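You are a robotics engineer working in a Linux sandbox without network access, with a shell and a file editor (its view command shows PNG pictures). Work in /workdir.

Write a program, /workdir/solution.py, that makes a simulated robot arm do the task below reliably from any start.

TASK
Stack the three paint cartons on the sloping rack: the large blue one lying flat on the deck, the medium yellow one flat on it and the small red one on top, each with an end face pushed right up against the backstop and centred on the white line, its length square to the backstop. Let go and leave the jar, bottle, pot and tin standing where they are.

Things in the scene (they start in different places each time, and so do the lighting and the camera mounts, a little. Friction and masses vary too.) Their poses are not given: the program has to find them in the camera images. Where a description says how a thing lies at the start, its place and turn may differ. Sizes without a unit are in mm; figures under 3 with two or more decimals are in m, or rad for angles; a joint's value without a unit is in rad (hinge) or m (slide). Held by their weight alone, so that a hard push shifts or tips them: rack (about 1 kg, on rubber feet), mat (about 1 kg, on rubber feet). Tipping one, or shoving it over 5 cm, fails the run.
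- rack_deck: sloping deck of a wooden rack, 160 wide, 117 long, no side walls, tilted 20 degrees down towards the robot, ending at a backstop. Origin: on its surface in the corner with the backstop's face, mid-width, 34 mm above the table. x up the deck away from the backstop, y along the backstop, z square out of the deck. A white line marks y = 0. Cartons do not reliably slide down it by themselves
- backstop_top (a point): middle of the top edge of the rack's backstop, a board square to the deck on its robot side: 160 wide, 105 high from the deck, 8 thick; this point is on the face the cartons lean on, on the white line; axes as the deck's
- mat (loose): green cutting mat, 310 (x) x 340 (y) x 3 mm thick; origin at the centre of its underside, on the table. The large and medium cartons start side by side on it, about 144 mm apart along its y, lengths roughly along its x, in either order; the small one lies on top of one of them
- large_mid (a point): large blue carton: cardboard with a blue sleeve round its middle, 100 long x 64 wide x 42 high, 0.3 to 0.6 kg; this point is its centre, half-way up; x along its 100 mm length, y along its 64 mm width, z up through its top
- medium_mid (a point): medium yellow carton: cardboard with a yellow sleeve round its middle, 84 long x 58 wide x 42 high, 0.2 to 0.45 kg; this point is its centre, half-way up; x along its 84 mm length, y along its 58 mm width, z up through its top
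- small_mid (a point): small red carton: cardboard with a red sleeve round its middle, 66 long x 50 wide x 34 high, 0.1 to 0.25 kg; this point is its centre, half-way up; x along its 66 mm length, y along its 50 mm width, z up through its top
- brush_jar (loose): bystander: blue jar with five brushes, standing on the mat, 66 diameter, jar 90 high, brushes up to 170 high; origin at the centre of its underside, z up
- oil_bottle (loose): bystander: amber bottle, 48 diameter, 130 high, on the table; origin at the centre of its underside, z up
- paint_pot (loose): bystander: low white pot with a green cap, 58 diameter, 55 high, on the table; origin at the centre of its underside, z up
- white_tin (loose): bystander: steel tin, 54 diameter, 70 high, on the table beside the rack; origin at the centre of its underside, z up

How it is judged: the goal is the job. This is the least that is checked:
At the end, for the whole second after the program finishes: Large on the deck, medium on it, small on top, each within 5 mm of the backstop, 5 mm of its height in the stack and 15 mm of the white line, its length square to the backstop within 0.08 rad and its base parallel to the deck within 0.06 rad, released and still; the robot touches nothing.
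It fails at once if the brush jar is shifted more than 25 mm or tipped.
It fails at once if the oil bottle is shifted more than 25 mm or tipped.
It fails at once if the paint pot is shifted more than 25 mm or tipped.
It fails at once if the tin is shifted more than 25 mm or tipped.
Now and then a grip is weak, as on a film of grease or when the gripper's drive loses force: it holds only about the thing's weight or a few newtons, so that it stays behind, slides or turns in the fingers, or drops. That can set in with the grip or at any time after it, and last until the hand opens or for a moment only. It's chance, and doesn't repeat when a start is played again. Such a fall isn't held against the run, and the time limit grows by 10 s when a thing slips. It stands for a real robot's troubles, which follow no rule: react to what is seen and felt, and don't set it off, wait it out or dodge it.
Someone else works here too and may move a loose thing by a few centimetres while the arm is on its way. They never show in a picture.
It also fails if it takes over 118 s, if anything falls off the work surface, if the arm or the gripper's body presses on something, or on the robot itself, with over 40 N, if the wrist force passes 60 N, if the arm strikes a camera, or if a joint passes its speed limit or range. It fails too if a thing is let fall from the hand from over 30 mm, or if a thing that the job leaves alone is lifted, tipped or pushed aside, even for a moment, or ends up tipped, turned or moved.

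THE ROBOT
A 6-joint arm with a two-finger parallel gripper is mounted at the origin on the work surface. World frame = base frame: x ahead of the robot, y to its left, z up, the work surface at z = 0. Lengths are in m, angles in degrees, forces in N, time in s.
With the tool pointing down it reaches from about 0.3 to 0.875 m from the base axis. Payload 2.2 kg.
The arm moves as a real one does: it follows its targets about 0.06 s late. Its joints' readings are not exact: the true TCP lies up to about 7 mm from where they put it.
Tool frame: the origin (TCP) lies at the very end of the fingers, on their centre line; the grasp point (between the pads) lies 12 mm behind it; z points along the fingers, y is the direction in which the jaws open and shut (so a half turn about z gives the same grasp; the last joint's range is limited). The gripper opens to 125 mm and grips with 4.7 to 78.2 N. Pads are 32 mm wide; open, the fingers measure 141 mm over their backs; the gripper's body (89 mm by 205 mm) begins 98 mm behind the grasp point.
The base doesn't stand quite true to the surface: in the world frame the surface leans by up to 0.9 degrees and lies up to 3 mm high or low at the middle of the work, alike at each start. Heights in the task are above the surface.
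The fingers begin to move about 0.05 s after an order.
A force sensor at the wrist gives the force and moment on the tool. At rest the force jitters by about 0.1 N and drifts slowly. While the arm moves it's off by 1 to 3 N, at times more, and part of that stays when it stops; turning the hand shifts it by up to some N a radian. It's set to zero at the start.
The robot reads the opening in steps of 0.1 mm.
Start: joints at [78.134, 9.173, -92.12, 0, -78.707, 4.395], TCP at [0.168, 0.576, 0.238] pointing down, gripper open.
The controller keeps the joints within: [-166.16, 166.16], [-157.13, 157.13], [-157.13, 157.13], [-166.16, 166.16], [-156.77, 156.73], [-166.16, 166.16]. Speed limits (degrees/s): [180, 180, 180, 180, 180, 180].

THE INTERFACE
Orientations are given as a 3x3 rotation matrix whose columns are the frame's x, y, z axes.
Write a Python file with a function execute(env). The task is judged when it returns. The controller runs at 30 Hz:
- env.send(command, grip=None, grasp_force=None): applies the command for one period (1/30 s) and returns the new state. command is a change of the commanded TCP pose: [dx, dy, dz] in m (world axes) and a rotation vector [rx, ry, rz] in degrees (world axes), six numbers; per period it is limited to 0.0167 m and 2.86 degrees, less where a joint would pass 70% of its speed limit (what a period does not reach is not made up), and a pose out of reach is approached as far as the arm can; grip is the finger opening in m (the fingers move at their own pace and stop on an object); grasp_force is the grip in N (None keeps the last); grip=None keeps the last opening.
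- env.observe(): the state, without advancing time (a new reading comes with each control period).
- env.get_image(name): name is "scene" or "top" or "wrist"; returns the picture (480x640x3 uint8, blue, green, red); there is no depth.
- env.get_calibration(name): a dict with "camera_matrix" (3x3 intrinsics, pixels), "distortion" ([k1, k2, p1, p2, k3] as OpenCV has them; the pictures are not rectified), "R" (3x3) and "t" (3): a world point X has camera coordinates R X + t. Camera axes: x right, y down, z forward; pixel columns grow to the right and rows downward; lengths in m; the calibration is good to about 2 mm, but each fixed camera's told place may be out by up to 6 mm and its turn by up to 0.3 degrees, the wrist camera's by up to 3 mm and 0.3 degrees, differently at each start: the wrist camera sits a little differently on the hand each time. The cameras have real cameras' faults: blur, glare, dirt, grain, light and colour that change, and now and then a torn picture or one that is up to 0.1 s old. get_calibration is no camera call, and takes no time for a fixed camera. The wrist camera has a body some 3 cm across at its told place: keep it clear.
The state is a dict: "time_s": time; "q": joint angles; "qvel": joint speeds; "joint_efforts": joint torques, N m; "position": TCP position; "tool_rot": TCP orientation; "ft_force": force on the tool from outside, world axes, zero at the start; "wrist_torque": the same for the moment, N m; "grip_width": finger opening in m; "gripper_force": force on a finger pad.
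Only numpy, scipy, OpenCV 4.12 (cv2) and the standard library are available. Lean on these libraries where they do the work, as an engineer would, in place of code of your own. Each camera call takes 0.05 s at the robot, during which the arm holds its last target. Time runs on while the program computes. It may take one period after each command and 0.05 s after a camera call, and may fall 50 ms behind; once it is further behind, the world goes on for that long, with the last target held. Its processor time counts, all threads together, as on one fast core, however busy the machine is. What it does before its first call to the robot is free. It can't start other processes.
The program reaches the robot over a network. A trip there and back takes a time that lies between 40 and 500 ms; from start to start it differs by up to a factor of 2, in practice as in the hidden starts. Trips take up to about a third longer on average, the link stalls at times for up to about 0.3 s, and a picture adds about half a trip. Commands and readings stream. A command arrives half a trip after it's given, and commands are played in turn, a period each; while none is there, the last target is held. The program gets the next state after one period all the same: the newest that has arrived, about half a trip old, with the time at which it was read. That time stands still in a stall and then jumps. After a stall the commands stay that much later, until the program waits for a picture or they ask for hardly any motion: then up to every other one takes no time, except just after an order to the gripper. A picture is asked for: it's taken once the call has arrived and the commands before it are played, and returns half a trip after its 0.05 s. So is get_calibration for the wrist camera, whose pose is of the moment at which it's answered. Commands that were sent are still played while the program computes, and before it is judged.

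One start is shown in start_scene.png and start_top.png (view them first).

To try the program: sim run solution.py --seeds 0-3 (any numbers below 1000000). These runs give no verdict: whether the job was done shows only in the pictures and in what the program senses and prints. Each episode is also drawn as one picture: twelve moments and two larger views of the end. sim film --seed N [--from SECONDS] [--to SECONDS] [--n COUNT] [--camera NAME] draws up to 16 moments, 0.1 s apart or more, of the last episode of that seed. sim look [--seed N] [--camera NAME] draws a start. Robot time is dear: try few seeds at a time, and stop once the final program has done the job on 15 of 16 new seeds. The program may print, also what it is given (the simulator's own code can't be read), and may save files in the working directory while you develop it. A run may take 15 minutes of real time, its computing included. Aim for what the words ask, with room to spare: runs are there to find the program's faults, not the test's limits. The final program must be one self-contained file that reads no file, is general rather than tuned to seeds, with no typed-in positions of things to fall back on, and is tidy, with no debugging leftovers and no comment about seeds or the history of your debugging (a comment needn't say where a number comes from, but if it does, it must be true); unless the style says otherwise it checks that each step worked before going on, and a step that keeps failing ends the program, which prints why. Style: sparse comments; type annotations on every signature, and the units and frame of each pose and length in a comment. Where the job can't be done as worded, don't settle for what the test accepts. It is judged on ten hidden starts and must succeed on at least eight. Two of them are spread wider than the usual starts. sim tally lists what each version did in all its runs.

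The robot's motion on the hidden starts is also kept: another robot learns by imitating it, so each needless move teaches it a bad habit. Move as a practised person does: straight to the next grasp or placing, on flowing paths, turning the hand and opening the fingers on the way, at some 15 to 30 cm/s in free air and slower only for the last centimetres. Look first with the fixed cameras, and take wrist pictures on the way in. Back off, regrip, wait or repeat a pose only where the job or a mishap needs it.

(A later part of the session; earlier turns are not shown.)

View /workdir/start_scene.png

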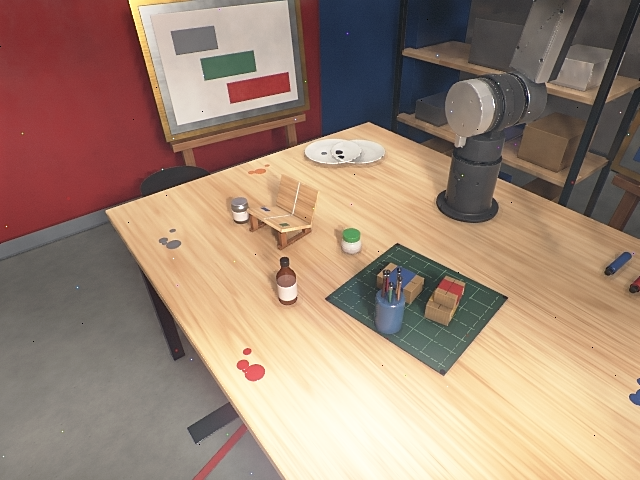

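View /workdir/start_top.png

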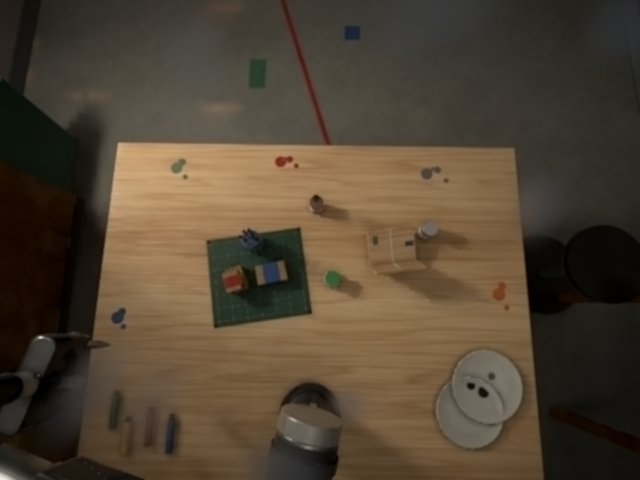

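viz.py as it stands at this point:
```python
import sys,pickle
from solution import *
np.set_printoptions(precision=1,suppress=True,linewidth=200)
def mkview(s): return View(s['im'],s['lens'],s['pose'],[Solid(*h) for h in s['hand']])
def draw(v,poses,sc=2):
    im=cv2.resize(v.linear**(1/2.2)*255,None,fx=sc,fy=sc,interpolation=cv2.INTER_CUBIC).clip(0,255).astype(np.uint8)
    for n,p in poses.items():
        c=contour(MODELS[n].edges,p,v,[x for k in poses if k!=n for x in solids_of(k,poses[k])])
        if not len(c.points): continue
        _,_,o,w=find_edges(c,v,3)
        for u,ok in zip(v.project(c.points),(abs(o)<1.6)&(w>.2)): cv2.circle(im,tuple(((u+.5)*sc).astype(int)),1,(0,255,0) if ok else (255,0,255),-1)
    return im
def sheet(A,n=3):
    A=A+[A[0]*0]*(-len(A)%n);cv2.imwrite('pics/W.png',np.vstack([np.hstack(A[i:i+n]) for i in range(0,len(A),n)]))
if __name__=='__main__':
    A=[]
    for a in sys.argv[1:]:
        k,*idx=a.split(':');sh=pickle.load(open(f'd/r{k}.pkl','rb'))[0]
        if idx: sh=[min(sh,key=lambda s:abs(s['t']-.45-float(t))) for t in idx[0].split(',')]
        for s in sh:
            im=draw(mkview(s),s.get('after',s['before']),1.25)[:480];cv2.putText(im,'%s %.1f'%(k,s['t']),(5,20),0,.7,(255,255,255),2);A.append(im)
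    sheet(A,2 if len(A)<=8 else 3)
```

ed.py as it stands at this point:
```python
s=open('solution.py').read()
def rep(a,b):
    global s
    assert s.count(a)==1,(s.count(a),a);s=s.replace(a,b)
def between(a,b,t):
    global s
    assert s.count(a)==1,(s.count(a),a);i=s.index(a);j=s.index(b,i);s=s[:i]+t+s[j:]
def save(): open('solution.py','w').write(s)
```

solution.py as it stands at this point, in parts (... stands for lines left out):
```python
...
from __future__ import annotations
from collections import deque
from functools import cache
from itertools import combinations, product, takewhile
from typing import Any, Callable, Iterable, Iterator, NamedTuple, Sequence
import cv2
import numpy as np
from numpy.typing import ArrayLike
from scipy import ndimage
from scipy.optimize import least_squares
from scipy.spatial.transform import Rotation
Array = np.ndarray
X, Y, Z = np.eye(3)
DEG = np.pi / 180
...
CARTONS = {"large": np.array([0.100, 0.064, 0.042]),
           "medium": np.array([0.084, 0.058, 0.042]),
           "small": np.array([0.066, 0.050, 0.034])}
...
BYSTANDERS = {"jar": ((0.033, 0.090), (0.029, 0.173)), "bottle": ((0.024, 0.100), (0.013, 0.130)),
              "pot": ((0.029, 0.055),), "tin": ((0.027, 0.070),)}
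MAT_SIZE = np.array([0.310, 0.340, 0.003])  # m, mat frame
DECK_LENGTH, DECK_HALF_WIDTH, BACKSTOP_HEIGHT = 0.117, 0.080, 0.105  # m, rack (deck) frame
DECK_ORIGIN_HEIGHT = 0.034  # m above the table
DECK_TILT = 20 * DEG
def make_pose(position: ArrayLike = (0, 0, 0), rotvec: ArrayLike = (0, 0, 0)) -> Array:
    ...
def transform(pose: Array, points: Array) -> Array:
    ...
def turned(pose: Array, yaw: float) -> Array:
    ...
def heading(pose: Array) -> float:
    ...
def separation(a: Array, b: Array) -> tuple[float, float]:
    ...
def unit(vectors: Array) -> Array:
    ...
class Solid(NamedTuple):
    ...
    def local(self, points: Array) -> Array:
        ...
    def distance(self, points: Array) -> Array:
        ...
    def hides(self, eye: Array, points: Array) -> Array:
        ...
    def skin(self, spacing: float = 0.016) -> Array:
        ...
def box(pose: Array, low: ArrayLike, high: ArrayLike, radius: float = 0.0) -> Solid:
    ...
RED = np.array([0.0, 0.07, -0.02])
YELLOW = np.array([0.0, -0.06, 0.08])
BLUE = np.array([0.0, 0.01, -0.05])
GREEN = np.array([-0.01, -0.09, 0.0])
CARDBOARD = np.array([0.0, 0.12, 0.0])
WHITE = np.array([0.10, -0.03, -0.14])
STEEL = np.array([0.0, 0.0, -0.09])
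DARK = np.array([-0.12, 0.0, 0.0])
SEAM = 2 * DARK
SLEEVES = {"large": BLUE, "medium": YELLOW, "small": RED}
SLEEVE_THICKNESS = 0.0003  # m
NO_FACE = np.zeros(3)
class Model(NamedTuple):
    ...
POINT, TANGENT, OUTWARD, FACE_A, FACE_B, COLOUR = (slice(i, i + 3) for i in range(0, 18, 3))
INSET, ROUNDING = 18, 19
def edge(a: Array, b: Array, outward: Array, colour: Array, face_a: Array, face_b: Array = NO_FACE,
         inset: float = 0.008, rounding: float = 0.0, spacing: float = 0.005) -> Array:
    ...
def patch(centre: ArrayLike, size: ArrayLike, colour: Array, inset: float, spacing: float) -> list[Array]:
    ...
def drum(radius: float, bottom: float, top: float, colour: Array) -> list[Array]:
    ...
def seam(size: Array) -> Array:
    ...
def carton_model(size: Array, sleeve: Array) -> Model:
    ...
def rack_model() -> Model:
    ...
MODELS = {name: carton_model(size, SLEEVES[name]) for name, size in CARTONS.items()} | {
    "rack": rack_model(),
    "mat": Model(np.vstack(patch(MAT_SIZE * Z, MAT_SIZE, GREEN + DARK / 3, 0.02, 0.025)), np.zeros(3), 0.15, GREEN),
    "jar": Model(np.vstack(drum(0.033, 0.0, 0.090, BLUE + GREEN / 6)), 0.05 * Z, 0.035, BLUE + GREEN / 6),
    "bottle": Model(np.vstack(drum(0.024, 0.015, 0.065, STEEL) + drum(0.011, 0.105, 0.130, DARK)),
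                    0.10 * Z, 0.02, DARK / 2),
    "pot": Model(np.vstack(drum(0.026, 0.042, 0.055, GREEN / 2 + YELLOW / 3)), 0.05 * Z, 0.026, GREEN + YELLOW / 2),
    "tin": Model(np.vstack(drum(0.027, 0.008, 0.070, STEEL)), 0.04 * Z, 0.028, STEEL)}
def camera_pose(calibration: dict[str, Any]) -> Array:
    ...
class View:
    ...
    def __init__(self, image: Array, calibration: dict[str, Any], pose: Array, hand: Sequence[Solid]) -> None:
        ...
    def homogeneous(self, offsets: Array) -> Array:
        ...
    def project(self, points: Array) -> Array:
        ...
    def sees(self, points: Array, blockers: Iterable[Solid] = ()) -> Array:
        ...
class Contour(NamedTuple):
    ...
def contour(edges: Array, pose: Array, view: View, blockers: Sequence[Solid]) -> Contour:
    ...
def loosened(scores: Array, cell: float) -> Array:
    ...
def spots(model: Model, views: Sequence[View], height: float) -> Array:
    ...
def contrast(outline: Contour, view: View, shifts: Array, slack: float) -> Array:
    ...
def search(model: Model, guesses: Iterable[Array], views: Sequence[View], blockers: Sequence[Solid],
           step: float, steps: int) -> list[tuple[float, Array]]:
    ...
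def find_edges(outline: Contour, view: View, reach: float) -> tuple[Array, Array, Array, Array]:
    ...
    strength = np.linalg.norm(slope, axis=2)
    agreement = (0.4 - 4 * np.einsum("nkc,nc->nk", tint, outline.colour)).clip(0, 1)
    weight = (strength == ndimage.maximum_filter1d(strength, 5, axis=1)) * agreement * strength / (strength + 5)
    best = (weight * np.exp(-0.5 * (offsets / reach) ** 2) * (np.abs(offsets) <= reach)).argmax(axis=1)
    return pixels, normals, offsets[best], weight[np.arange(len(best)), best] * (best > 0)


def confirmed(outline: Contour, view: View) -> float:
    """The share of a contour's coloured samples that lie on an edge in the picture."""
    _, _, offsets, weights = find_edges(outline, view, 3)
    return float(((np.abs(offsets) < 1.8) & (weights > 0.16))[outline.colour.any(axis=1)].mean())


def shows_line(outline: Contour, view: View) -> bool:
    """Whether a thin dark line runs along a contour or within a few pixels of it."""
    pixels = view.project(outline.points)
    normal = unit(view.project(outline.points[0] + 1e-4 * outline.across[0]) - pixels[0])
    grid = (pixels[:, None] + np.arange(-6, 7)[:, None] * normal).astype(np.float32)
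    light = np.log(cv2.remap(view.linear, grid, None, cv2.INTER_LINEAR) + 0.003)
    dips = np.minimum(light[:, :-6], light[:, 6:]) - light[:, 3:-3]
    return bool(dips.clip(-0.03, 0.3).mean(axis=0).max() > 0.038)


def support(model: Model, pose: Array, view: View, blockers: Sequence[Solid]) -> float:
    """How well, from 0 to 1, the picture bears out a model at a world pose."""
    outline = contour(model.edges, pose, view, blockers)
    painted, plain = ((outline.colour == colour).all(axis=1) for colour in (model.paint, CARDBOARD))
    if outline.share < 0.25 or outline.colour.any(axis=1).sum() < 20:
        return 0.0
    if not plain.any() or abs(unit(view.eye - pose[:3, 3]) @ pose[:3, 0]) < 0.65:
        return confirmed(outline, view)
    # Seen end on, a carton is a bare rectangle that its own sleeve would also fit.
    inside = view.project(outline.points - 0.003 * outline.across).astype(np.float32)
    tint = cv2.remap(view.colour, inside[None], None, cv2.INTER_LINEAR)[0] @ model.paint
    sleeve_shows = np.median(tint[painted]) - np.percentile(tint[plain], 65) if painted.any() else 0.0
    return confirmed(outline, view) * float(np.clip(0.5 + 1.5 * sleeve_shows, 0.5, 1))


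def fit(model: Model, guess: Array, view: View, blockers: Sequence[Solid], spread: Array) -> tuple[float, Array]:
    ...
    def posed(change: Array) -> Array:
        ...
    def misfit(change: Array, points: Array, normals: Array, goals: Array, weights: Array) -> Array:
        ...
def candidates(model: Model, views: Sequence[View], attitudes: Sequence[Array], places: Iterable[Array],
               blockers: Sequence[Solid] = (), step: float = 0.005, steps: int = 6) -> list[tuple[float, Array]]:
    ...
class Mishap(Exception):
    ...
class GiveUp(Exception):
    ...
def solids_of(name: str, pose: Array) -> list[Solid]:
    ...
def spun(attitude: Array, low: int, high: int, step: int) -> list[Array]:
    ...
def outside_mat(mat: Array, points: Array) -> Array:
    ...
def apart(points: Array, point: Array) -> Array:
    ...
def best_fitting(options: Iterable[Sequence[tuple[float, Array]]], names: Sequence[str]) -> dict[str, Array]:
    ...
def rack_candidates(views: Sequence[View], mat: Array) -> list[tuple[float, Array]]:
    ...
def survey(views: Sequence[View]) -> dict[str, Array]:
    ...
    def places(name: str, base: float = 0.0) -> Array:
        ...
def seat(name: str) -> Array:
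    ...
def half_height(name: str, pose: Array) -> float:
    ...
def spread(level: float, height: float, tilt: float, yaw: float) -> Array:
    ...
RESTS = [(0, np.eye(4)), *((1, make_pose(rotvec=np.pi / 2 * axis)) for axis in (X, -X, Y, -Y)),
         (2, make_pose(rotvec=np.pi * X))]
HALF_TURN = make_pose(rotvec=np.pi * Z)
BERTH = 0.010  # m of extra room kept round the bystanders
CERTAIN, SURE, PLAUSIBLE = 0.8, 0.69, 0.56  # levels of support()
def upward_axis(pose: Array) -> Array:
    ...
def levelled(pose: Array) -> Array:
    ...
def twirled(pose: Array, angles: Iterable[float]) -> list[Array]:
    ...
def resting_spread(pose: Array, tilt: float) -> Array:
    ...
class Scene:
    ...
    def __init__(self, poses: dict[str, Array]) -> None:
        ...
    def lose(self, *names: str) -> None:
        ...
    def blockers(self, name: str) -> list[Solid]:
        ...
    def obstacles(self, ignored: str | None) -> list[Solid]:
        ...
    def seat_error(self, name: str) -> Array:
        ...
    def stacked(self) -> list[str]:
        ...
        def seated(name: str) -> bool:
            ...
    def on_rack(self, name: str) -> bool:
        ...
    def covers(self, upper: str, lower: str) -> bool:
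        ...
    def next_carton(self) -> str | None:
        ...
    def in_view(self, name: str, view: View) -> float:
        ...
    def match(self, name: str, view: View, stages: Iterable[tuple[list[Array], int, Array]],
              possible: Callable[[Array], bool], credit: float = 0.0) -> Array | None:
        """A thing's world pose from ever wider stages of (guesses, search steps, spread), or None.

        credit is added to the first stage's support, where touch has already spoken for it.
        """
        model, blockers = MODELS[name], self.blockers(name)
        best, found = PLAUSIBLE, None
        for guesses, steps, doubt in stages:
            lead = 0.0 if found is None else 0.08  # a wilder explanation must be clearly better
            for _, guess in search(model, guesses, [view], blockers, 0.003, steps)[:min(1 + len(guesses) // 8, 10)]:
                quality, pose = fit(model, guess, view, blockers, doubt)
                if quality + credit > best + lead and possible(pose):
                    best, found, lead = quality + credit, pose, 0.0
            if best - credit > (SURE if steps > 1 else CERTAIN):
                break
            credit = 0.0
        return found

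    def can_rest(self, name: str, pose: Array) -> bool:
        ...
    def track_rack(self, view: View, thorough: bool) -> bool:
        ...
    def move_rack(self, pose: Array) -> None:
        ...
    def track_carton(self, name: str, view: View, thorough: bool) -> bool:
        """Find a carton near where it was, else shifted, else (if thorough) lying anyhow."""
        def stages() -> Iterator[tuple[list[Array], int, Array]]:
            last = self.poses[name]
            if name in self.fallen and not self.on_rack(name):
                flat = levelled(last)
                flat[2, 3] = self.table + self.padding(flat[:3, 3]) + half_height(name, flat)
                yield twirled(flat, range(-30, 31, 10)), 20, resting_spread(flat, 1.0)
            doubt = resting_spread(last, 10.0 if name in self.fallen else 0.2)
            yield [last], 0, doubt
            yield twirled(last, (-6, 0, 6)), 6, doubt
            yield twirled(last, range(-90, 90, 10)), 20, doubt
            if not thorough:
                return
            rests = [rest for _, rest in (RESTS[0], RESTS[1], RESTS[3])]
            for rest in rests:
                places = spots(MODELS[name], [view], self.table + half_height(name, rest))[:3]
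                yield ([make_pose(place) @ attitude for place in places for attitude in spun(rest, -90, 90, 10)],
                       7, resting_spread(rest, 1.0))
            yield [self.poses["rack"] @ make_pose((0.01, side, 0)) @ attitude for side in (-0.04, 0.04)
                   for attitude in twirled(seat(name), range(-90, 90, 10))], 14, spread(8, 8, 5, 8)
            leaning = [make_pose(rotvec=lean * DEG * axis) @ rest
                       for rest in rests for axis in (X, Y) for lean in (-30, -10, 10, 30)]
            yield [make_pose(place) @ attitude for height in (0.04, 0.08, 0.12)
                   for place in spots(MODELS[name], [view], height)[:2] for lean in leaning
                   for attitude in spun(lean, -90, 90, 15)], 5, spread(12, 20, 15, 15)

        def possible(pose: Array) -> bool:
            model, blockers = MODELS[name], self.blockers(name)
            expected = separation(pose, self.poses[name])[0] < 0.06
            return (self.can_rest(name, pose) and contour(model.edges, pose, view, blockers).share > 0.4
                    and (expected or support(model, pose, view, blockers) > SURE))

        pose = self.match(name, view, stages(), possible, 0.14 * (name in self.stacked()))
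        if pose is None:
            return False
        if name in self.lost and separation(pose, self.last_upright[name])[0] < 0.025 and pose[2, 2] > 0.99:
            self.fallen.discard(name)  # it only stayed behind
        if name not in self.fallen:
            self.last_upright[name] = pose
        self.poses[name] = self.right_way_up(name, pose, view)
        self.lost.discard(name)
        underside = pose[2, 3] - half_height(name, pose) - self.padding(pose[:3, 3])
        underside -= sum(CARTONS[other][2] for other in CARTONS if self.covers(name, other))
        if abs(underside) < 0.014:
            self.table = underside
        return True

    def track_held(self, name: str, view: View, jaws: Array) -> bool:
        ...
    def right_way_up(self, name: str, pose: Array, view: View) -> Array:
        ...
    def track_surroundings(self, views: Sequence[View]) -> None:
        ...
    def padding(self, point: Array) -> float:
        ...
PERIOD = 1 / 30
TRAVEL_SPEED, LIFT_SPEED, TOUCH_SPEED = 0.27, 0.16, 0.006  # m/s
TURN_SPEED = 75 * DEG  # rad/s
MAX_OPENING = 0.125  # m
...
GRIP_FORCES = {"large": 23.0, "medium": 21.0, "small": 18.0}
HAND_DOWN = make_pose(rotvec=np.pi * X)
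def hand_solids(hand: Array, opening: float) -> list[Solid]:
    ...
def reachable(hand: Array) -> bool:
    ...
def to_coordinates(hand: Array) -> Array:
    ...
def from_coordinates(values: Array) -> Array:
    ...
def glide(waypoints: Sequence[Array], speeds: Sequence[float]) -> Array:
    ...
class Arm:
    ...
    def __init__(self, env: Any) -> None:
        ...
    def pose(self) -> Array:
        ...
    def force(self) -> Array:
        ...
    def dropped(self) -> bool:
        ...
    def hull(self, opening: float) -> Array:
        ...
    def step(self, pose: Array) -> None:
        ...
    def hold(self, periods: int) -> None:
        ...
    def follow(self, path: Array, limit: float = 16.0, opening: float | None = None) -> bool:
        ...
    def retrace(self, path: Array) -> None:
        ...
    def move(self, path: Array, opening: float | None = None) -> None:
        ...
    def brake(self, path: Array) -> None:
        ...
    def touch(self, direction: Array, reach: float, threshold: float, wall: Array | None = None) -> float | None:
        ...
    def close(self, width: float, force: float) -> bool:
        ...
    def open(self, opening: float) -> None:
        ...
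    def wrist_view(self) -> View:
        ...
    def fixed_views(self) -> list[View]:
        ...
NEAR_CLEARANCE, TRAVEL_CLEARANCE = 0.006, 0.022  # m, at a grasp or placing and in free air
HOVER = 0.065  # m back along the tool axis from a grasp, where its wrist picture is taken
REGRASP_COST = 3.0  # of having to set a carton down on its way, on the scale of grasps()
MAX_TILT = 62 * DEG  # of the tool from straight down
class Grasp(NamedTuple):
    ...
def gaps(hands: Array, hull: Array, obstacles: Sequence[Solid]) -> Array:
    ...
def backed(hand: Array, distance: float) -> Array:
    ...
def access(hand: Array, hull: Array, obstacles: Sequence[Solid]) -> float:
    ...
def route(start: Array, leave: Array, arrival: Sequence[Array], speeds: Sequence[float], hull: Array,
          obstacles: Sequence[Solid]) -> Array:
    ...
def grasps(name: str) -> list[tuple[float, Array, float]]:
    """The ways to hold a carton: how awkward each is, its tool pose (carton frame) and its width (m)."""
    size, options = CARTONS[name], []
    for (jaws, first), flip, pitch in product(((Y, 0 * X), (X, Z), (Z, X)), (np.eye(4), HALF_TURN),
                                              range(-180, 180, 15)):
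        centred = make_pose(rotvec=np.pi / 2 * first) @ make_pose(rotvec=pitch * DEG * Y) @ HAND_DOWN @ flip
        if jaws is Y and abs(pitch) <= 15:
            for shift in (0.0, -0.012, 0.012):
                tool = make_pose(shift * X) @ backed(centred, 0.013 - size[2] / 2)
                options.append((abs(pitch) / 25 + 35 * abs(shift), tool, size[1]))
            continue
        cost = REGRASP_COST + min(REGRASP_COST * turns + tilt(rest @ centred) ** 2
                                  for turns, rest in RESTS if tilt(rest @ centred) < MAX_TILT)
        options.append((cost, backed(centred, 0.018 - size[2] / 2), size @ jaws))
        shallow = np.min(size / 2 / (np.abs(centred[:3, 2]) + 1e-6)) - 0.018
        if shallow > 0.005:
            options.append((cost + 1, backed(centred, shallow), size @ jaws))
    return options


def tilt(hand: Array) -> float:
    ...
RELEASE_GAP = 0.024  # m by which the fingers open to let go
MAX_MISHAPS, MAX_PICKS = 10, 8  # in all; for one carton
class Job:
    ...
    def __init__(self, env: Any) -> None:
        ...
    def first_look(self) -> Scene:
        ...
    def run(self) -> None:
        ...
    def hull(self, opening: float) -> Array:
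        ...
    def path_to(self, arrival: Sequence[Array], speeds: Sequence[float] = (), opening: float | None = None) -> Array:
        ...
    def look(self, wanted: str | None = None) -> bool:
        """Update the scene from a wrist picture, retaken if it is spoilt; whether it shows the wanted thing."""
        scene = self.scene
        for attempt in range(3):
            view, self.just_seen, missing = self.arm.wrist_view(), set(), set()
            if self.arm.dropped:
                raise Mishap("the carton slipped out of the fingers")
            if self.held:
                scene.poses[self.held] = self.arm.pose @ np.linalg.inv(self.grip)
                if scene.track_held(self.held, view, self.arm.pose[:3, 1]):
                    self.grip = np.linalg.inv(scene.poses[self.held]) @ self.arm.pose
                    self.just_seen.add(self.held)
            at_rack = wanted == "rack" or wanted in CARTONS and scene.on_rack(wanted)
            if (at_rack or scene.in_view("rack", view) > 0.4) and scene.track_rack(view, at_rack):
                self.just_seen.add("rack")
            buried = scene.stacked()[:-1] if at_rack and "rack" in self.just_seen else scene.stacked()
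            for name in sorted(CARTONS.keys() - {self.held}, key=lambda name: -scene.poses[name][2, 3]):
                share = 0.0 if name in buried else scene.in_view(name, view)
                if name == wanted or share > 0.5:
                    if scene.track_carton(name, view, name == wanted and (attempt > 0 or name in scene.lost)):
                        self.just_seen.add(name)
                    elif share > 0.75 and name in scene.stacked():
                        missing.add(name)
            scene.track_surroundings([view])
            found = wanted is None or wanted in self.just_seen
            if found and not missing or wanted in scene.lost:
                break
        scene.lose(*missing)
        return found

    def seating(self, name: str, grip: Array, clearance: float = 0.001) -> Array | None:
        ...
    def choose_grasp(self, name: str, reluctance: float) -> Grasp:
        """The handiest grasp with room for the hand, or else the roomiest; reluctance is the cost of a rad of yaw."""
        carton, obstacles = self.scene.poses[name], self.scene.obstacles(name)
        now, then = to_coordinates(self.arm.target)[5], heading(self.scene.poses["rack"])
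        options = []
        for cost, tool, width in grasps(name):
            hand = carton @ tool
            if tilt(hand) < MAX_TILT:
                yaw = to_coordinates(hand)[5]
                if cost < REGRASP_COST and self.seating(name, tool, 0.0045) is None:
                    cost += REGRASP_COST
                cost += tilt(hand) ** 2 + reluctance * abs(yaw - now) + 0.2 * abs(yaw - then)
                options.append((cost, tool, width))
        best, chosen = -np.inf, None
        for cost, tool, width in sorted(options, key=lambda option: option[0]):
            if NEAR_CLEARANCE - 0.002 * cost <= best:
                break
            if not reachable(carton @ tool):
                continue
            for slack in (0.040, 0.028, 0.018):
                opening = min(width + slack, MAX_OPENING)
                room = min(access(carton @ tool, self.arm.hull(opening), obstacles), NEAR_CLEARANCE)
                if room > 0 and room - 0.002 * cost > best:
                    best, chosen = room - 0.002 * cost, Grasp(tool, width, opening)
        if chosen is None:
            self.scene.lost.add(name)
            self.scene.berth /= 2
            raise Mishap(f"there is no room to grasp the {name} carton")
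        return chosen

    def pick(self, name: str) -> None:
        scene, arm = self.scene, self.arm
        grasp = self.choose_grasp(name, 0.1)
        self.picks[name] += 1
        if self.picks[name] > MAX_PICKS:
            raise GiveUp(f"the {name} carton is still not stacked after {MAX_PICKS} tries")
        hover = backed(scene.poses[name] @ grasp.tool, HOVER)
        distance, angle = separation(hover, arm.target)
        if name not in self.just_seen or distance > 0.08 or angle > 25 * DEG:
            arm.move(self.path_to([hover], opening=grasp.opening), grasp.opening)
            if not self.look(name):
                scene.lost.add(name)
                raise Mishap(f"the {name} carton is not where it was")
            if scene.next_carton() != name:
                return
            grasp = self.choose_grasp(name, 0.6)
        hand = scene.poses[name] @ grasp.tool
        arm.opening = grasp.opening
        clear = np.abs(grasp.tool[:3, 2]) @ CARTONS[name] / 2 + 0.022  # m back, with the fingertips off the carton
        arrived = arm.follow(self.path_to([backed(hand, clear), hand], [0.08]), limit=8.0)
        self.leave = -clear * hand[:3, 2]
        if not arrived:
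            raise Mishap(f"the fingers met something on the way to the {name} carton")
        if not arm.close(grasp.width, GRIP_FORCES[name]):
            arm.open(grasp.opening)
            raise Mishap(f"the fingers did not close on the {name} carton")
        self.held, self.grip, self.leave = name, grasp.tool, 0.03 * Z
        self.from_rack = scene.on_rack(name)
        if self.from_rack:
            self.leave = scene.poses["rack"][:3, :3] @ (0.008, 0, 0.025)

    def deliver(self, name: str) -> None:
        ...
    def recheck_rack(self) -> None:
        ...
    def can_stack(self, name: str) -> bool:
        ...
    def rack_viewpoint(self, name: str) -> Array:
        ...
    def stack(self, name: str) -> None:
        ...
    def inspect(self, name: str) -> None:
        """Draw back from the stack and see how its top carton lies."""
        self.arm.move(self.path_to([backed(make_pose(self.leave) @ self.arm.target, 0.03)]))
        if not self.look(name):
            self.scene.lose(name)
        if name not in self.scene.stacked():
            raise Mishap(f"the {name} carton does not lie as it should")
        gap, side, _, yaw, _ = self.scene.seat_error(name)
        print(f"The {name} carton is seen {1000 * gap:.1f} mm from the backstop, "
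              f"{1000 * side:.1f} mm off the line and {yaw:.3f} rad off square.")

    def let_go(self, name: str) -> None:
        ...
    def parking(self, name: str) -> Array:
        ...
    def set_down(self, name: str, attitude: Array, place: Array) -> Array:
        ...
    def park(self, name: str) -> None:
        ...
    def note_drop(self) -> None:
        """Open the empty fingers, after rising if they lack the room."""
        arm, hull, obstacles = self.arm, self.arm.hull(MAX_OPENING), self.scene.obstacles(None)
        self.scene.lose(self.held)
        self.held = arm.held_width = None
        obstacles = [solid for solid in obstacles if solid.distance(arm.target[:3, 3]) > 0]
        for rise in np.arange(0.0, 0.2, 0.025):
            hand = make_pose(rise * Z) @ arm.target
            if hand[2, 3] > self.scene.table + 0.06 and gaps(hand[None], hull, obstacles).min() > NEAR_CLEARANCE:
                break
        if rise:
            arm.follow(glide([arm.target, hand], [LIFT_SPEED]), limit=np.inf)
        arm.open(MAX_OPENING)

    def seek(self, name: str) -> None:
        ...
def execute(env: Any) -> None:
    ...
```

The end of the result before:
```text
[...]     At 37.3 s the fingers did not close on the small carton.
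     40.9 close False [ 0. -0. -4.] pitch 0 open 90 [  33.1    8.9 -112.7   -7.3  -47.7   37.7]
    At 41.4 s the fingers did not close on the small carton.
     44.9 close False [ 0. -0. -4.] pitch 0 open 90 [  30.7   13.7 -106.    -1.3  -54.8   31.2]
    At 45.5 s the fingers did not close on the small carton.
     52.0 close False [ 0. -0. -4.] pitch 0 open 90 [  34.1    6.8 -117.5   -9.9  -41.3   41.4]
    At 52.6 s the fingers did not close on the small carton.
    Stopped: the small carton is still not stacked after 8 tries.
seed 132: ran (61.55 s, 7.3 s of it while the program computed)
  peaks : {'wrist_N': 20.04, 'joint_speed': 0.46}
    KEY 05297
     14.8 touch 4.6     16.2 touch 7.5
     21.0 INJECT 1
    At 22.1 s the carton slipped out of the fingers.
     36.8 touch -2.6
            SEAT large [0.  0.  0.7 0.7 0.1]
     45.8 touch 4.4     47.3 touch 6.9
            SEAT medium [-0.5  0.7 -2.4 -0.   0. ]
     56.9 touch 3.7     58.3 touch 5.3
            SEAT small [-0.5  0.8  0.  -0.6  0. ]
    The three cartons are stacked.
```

```bash
cd /workdir; sed -n '/19.7 INJ/,/ 32.5/p;/21.0 INJ/,/ 36.8/p;/20.5 INJ/,/ 69.2/p' last.log | cut -c1-130; python3 viz.py 13265:21.5,26,29.5 05297:22.5,27,33 90004:22.5,35,45,53,58,67
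```

View /workdir/pics/W.png

```text
     20.5 INJECT 0
     21.1 look None
    At 21.7 s the carton slipped out of the fingers.
     23.1 look small
           small q 0.00 0.17 0.31 0.52 max 0.83 n13 [-134.9  127.6  -44.5][ -0.   -0.9 -22.4]
           medium q 0.86 max 0.86 n1 [-0.3  0.7 -2.9][ 0.   0.  -0.5]
           cpu 0.46
     24.8 look medium
           medium q 0.87 max 0.87 n1 [ 0.7 -1.1  1. ][-0.   0.  -0.1]
           cpu 0.04
     27.1 close True [ 0. -0. -8.] pitch 0 open 98 [  -4.8    5.9 -121.7    0.1  -52.4    3.3]
     28.5 look rack
           medium q 0.85 max 0.85 n1 [-1.1 -2.4 -0. ][-0.  -0.1  0. ]
           rack q 0.97 max 0.97 n1 [ 0.5 -0.5  0.1][-0.  0. -0.]
           large q 0.90 max 0.90 n1 [-0.7  0.5  0.7][-0.   0.1  0. ]
           cpu 0.09 SEAT large [-0.5  0.4  0.9  0.   0.1]
     31.9 touch 3.9
     33.1 touch 5.0
    At 33.6 s there is no room to grasp the small carton.
     34.7 look small
           rack q 1.00 max 1.00 n1 [ 1.1 -0.3  0.1][-0.   0.   0.1]
           small q 0.00 0.00 0.00 0.00 max 0.61 n42 None
           cpu 2.49
     40.0 look small
           small q 0.81 max 0.81 n1 [-3.5 -2.3 -1.3][-0.1  2.1  0.1]
           cpu 0.06
     42.5 look small
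           small q 0.37 0.46 0.49 0.40 max 0.49 n6 None
           small q 0.40 0.49 0.45 0.47 max 0.70 n13 [-16.8   3.5 -10.5][-69.9 -71.8 -69.1]
           cpu 0.50
     47.5 close True [-0. -0. -1.] pitch 180 open 106 [  19.2  -15.1 -141.7   -2.3  -52.6  -15.2]
     48.6 look None
           small q 0.97 max 0.97 n1 [2.7 0.9 4.7][-0.2  0.  -0.3]
           cpu 0.04
     50.7 touch 0.6
     52.9 look small
           small q 1.00 max 1.00 n1 [4.2 2.8 0.2][ 0.   0.4 -1.3]
           cpu 0.10
     55.2 close True [-0.   0.7 -0.7] pitch 135 open 106 [ -39.5    9.2 -129.6   47.9  -66.5 -136.8]
     57.9 look None
           small q 0.89 max 0.89 n1 [ 1.4 -2.1  1. ][ 0.  0. -0.]
           cpu 0.04
     61.4 touch 6.5
     65.0 look small
           small q 0.86 max 0.86 n1 [ 3.9  4.5 -0. ][0.1 0.3 0.7]
           cpu 0.09
     69.2 close True [-0.  -0.9  0.5] pitch 60 open 106 [  22.8   13.7 -120.5  -22.5  -69.1  -31.9]
     19.7 INJECT 1
    At 20.9 s the carton slipped out of the fingers.
     22.3 look small
           small q 0.00 0.17 0.32 0.25 max 0.65 n42 [ 22.9 -14.5   5.7][ 0.2 -1.1 28.8]
           cpu 2.38
     25.5 look small
           small q 0.00 0.39 0.57 0.57 max 0.57 n6 [ 8.8 18.4 -1.7][ 3.1 -4.4 -0.3]
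           cpu 0.22
     28.1 close False [-12.  -0.  -4.] pitch 0 open 90 [  30.3   13.1 -107.9   -0.2  -52.6   30.9]
    At 28.7 s the fingers did not close on the small carton.
     29.6 look small
           small q 0.00 0.62 0.52 0.52 max 0.63 n6 [-3.7 -0.7  1.2][-0.9  5.9  0.4]
           medium q 0.76 0.76 0.76 0.76 max 0.77 n5 None
           cpu 0.33
     32.5 close False [ 1.  -0.  -3.9] pitch 15 open 90 [  33.7    8.  -115.9   -9.2  -43.    39.9]
     21.0 INJECT 1
    At 22.1 s the carton slipped out of the fingers.
     22.8 look small
           small q 0.00 0.00 0.96 0.96 max 0.96 n42 None
           cpu 2.06
     27.7 look small
           small q 0.37 0.51 0.42 0.43 max 0.79 n42 [ -0.3   4.3 -25.5][  3.6 -76.1   8.8]
           cpu 2.24
     31.3 look small
           small q 0.41 0.83 max 0.83 n2 [ 3.5  0.8 -3. ][ -1.1 -10.6   0.5]
           cpu 0.09
     33.6 close True [ 0. -0. -4.] pitch 0 open 90 [-20.1  22.9 -95.7   3.  -68.7 -49.5]
     34.9 look None
           small q 0.79 0.79 max 0.79 n2 [1.3 1.1 1.1][-0.  -0.6 -0. ]
           cpu 0.07
     36.8 touch -2.6
```

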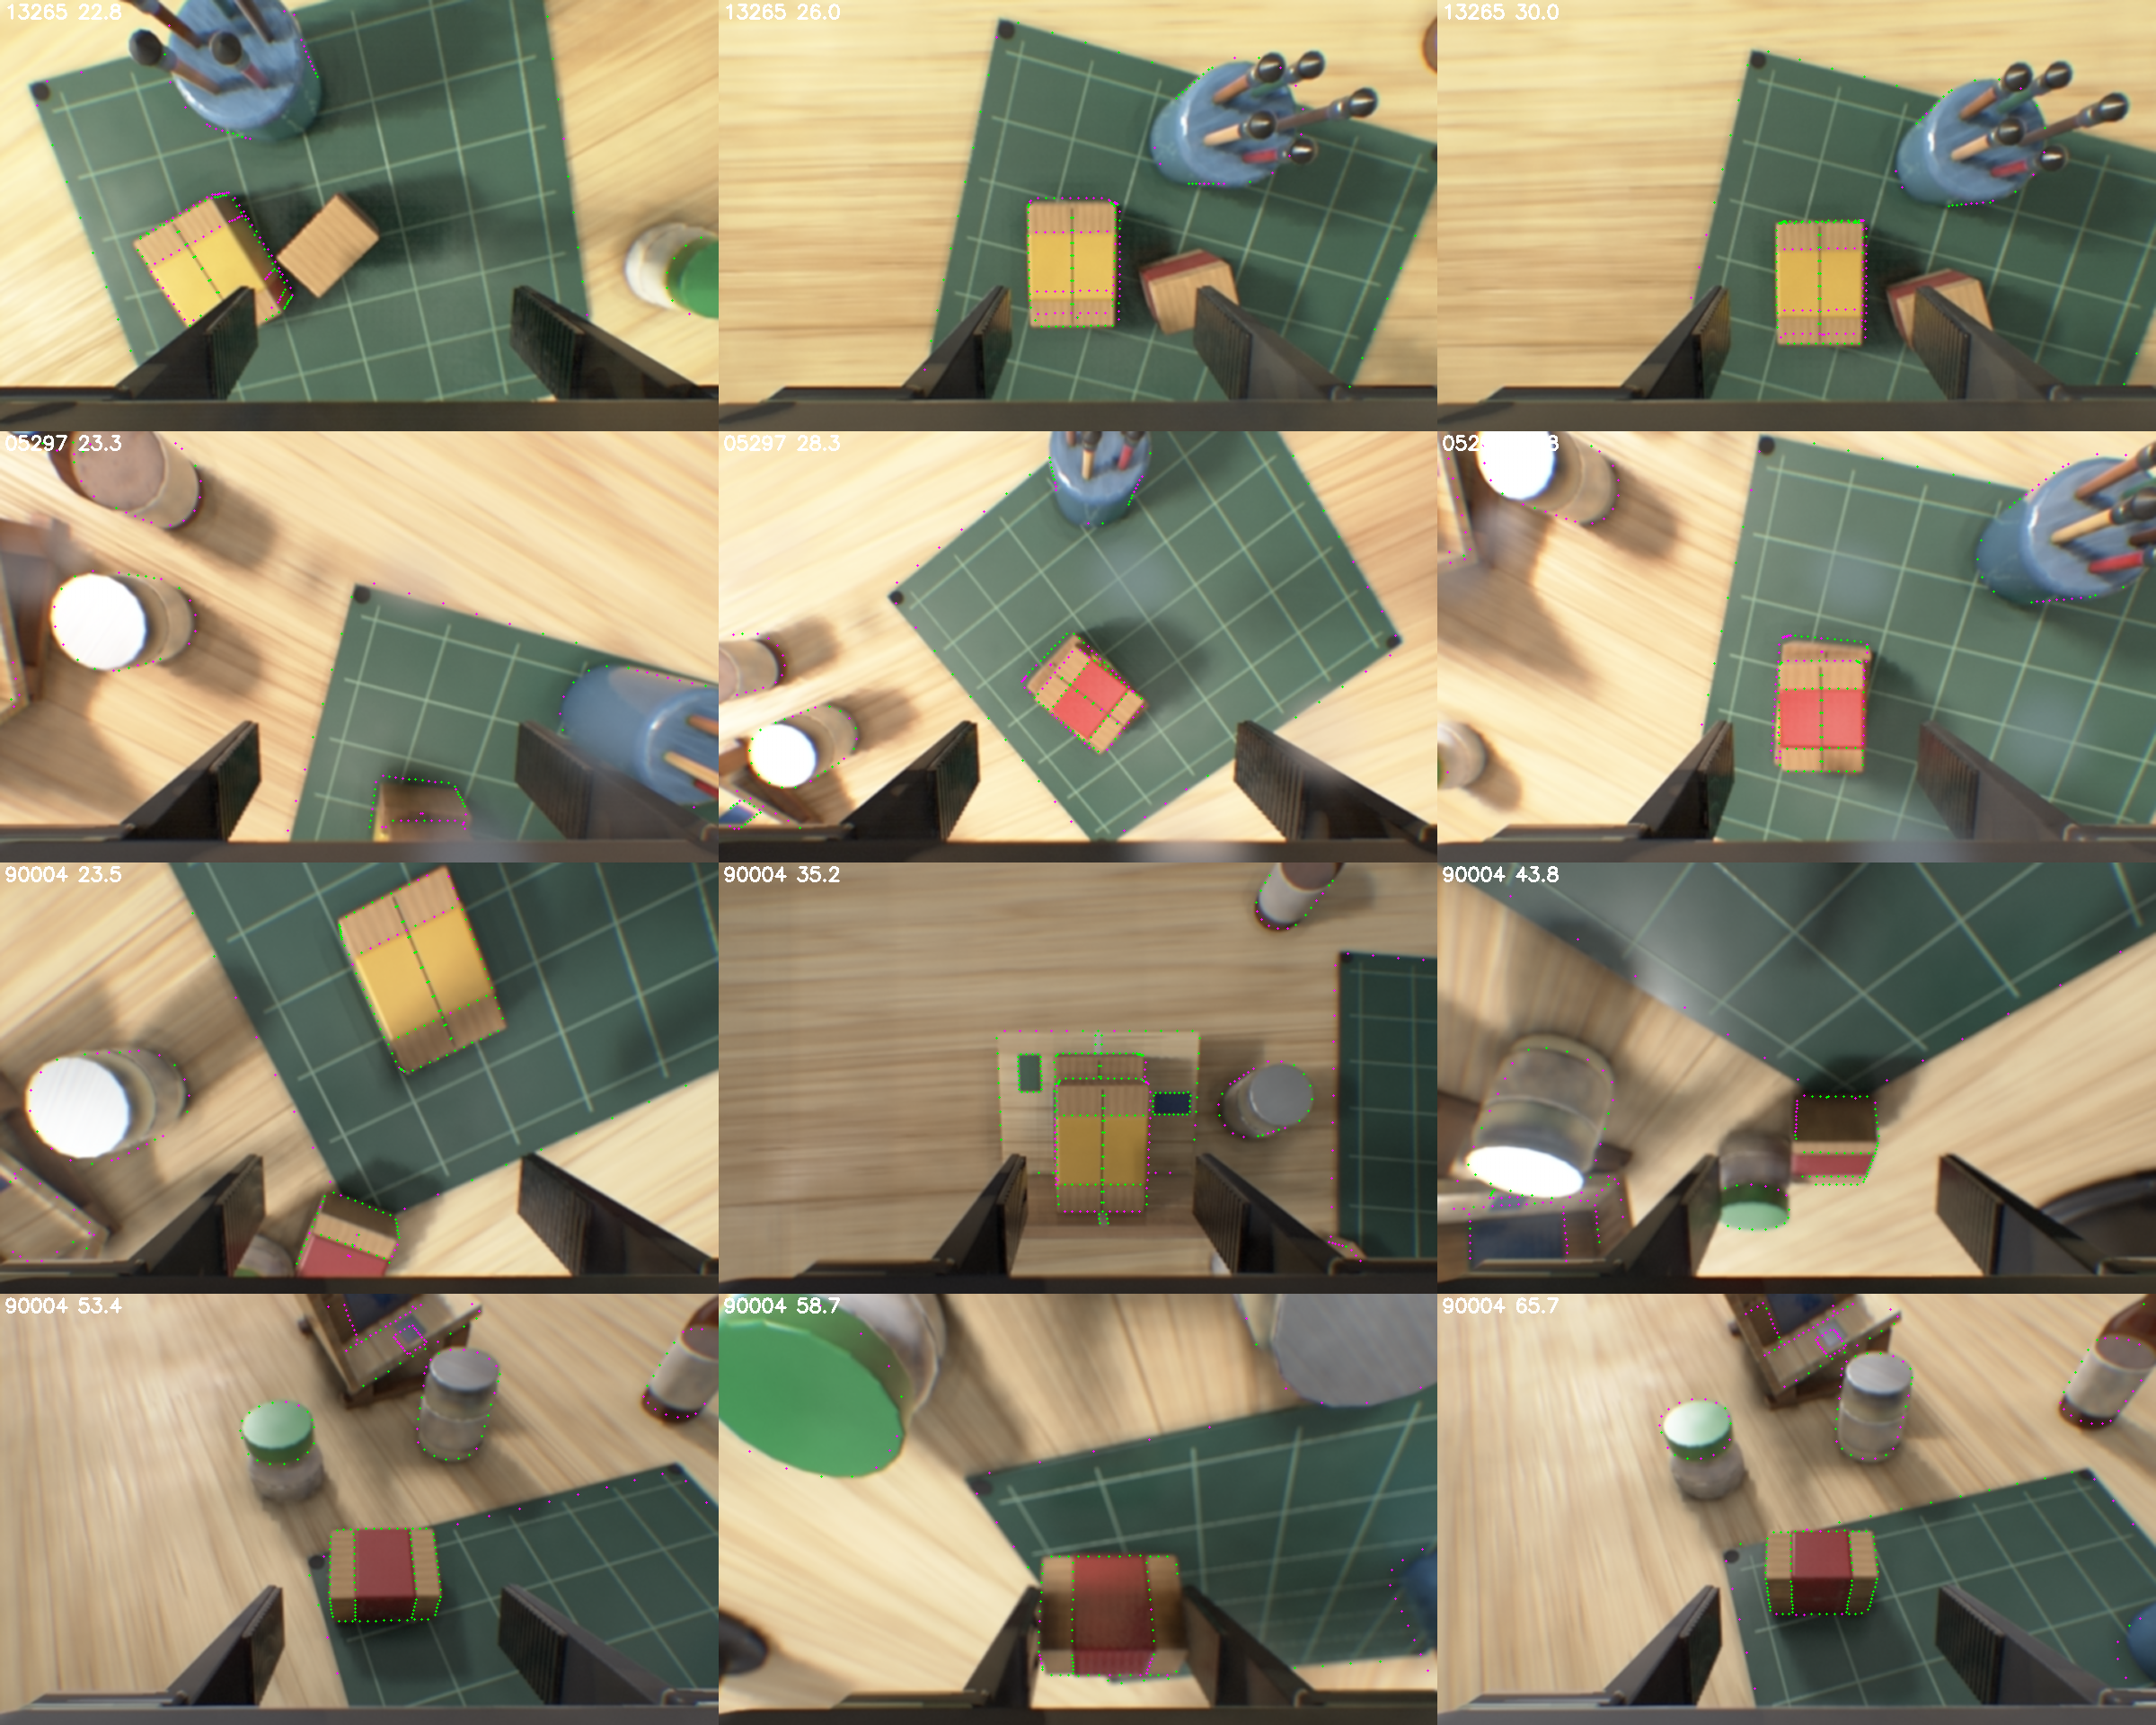

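```bash
cd /workdir; python3 - <<'E'
from ed import *
between("def support(","def fit(",'''def sleeve_tint(outline: Contour, view: View, paint: Array) -> float:
    """By how much more the picture shows a paint where a carton's contour has that sleeve than on its cardboard."""
    painted, plain = ((outline.colour == colour).all(axis=1) for colour in (paint, CARDBOARD))
    if not painted.any() or not plain.any():
        return 0.0
    inside = view.project(outline.points - 0.003 * outline.across).astype(np.float32)
    tint = cv2.remap(view.colour, inside[None], None, cv2.INTER_LINEAR)[0] @ paint
    return float(np.median(tint[painted]) - np.percentile(tint[plain], 60))


def support(model: Model, pose: Array, view: View, blockers: Sequence[Solid]) -> float:
    """How well, from 0 to 1, the picture bears out a model at a world pose."""
    outline = contour(model.edges, pose, view, blockers)
    coloured = outline.colour.any(axis=1)
    if outline.share < 0.25 or coloured.sum() < 20:
        return 0.0
    _, _, offsets, weights = find_edges(outline, view, 3)
    return float(((np.abs(offsets) < 1.8) & (weights > 0.16))[coloured].mean())


''')
between("def confirmed(","def shows_line","")
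between("            model, blockers = MODELS[name], self.blockers(name)\n            expected","        pose = self.match(name, view, stages()","""            model, blockers = MODELS[name], self.blockers(name)
            outline, distance = contour(model.edges, pose, view, blockers), separation(pose, self.poses[name])[0]
            if (name in self.fallen or distance > 0.06) and sleeve_tint(outline, view, model.paint) < 0.2:
                return False
            return (self.can_rest(name, pose) and outline.share > 0.4
                    and (distance < 0.06 or support(model, pose, view, blockers) > SURE))

""")
between("                flat = levelled(last)","            doubt = resting_spread(last","""                flat = levelled(last)
                drop = flat[2, 3] - half_height(name, flat) - self.table - self.padding(flat[:3, 3])
                for layer in sorted((0.0, CARTONS["large"][2]), key=lambda layer: abs(layer - drop)):
                    guess = make_pose((layer - drop) * Z) @ flat
                    yield twirled(guess, range(-90, 90, 10)), 20, resting_spread(flat, 1.0)
""")
between("            for rest in rests:\n                places","                yield ([make","""            for rest, layer in (*product(rests, [0.0]), (rests[0], CARTONS["large"][2])):
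                places = spots(MODELS[name], [view], self.table + layer + half_height(name, rest))[:3]
""")
rep("if name in self.lost and separation(pose, self.last_upright","if separation(pose, self.last_upright")
rep("""        self.scene.lose(self.held)
""","""        self.scene.lose(self.held)
        if apart(arm.pose[:3, 3], self.scene.last_upright[self.held][:3, 3]) < 0.03:
            self.scene.lost.remove(self.held)  # it probably stayed behind, so go straight back for it
""")
rep("REGRASP_COST * turns + tilt(rest @ centred) ** 2","REGRASP_COST * turns + 1.5 * tilt(rest @ centred) ** 4")
rep("""            arm.open(grasp.opening)
""","""            arm.open(grasp.opening)
            scene.lose(name)
""")
rep("""                scene.lost.add(name)
                raise Mishap(f"the {name} carton is not where""","""                scene.lose(name)
                raise Mishap(f"the {name} carton is not where""")
rep("name == wanted and (attempt > 0 or name in scene.lost)","name == wanted and name in scene.lost")
save()
E
cat > tn.py <<'E'
from viz import *
import glob,collections
R=collections.defaultdict(list)
for fn in sorted(glob.glob('d/r*.pkl')):
  for s in pickle.load(open(fn,'rb'))[0]:
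    if 'after' not in s: continue
    v=mkview(s);S=Scene(dict(s['after']))
    for n in CARTONS:
        c=contour(MODELS[n].edges,S.poses[n],v,S.blockers(n));q=support(MODELS[n],S.poses[n],v,S.blockers(n))
        if c.share>.4 and q>.56 and n!=s['held']:
            bad=n=='small' and (fn[3:8]=='13265' and s['t']>21 or fn[3:8]=='74237' and (62<s['t']<63 or 76<s['t']<77))
            if bad or q>.7: R['false' if bad else n].append(sleeve_tint(c,v,MODELS[n].paint))
    for n in s['lost']:
        S=Scene(dict(s['before']));S.lose(n);r=S.track_carton(n,v,True);print(fn[3:8],round(s['t']),n,r,S.poses[n][2,:3] if r else '',end=' | ')
np.set_printoptions(precision=2);print()
for k,r in R.items(): print(k,len(r),np.percentile(r,[0,1,3,10,50,100]))
E
python3 tn.py
```

```text
02938 12 large True [ 0. -0.  1.] | 05297 23 small False  | 05297 28 small True [-0. -0.  1.] | 09238 26 small True [-0.  0.  1.] | 13265 23 small False  | 13855 37 medium True [-0. -0.  1.] | 13855 44 medium True [-0. -0.  1.] | 28042 17 large True [-0.  0.  1.] | 42520 11 large True [ 0. -0.  1.] | 42520 49 small True [0. 0. 1.] | 48504 47 small True [-0.  0. -1.] | 56760 19 large False  | 56760 50 small True [-0.  0.  1.] | 59339 12 large True [ 0. -0.  1.] | 74237 62 small True [0. 0. 1.] | 74554 33 medium True [-0.1  1.  -0.2] | 74554 93 small True [ 0.3 -0.   0.9] | 76177 32 medium True [0. 0. 1.] | 86867 14 large True [0. 0. 1.] | 86867 64 small True [-0. -0.  1.] | 88380 33 medium True [ 0.3 -0.7  0.7] | 90004 23 small True [ 0. -0.  1.] | 90004 35 small False  | 90004 41 small True [-0.   1.  -0.2] | 
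large 163 [-0.83 -0.33 -0.06  0.49  2.06  2.78]
medium 183 [-1.92 -1.16 -0.54  0.73  1.27  1.97]
small 186 [-0.27  0.43  0.79  1.55  2.19  2.87]
false 10 [-1.59 -1.5  -1.31 -0.67 -0.41 -0.01]
```

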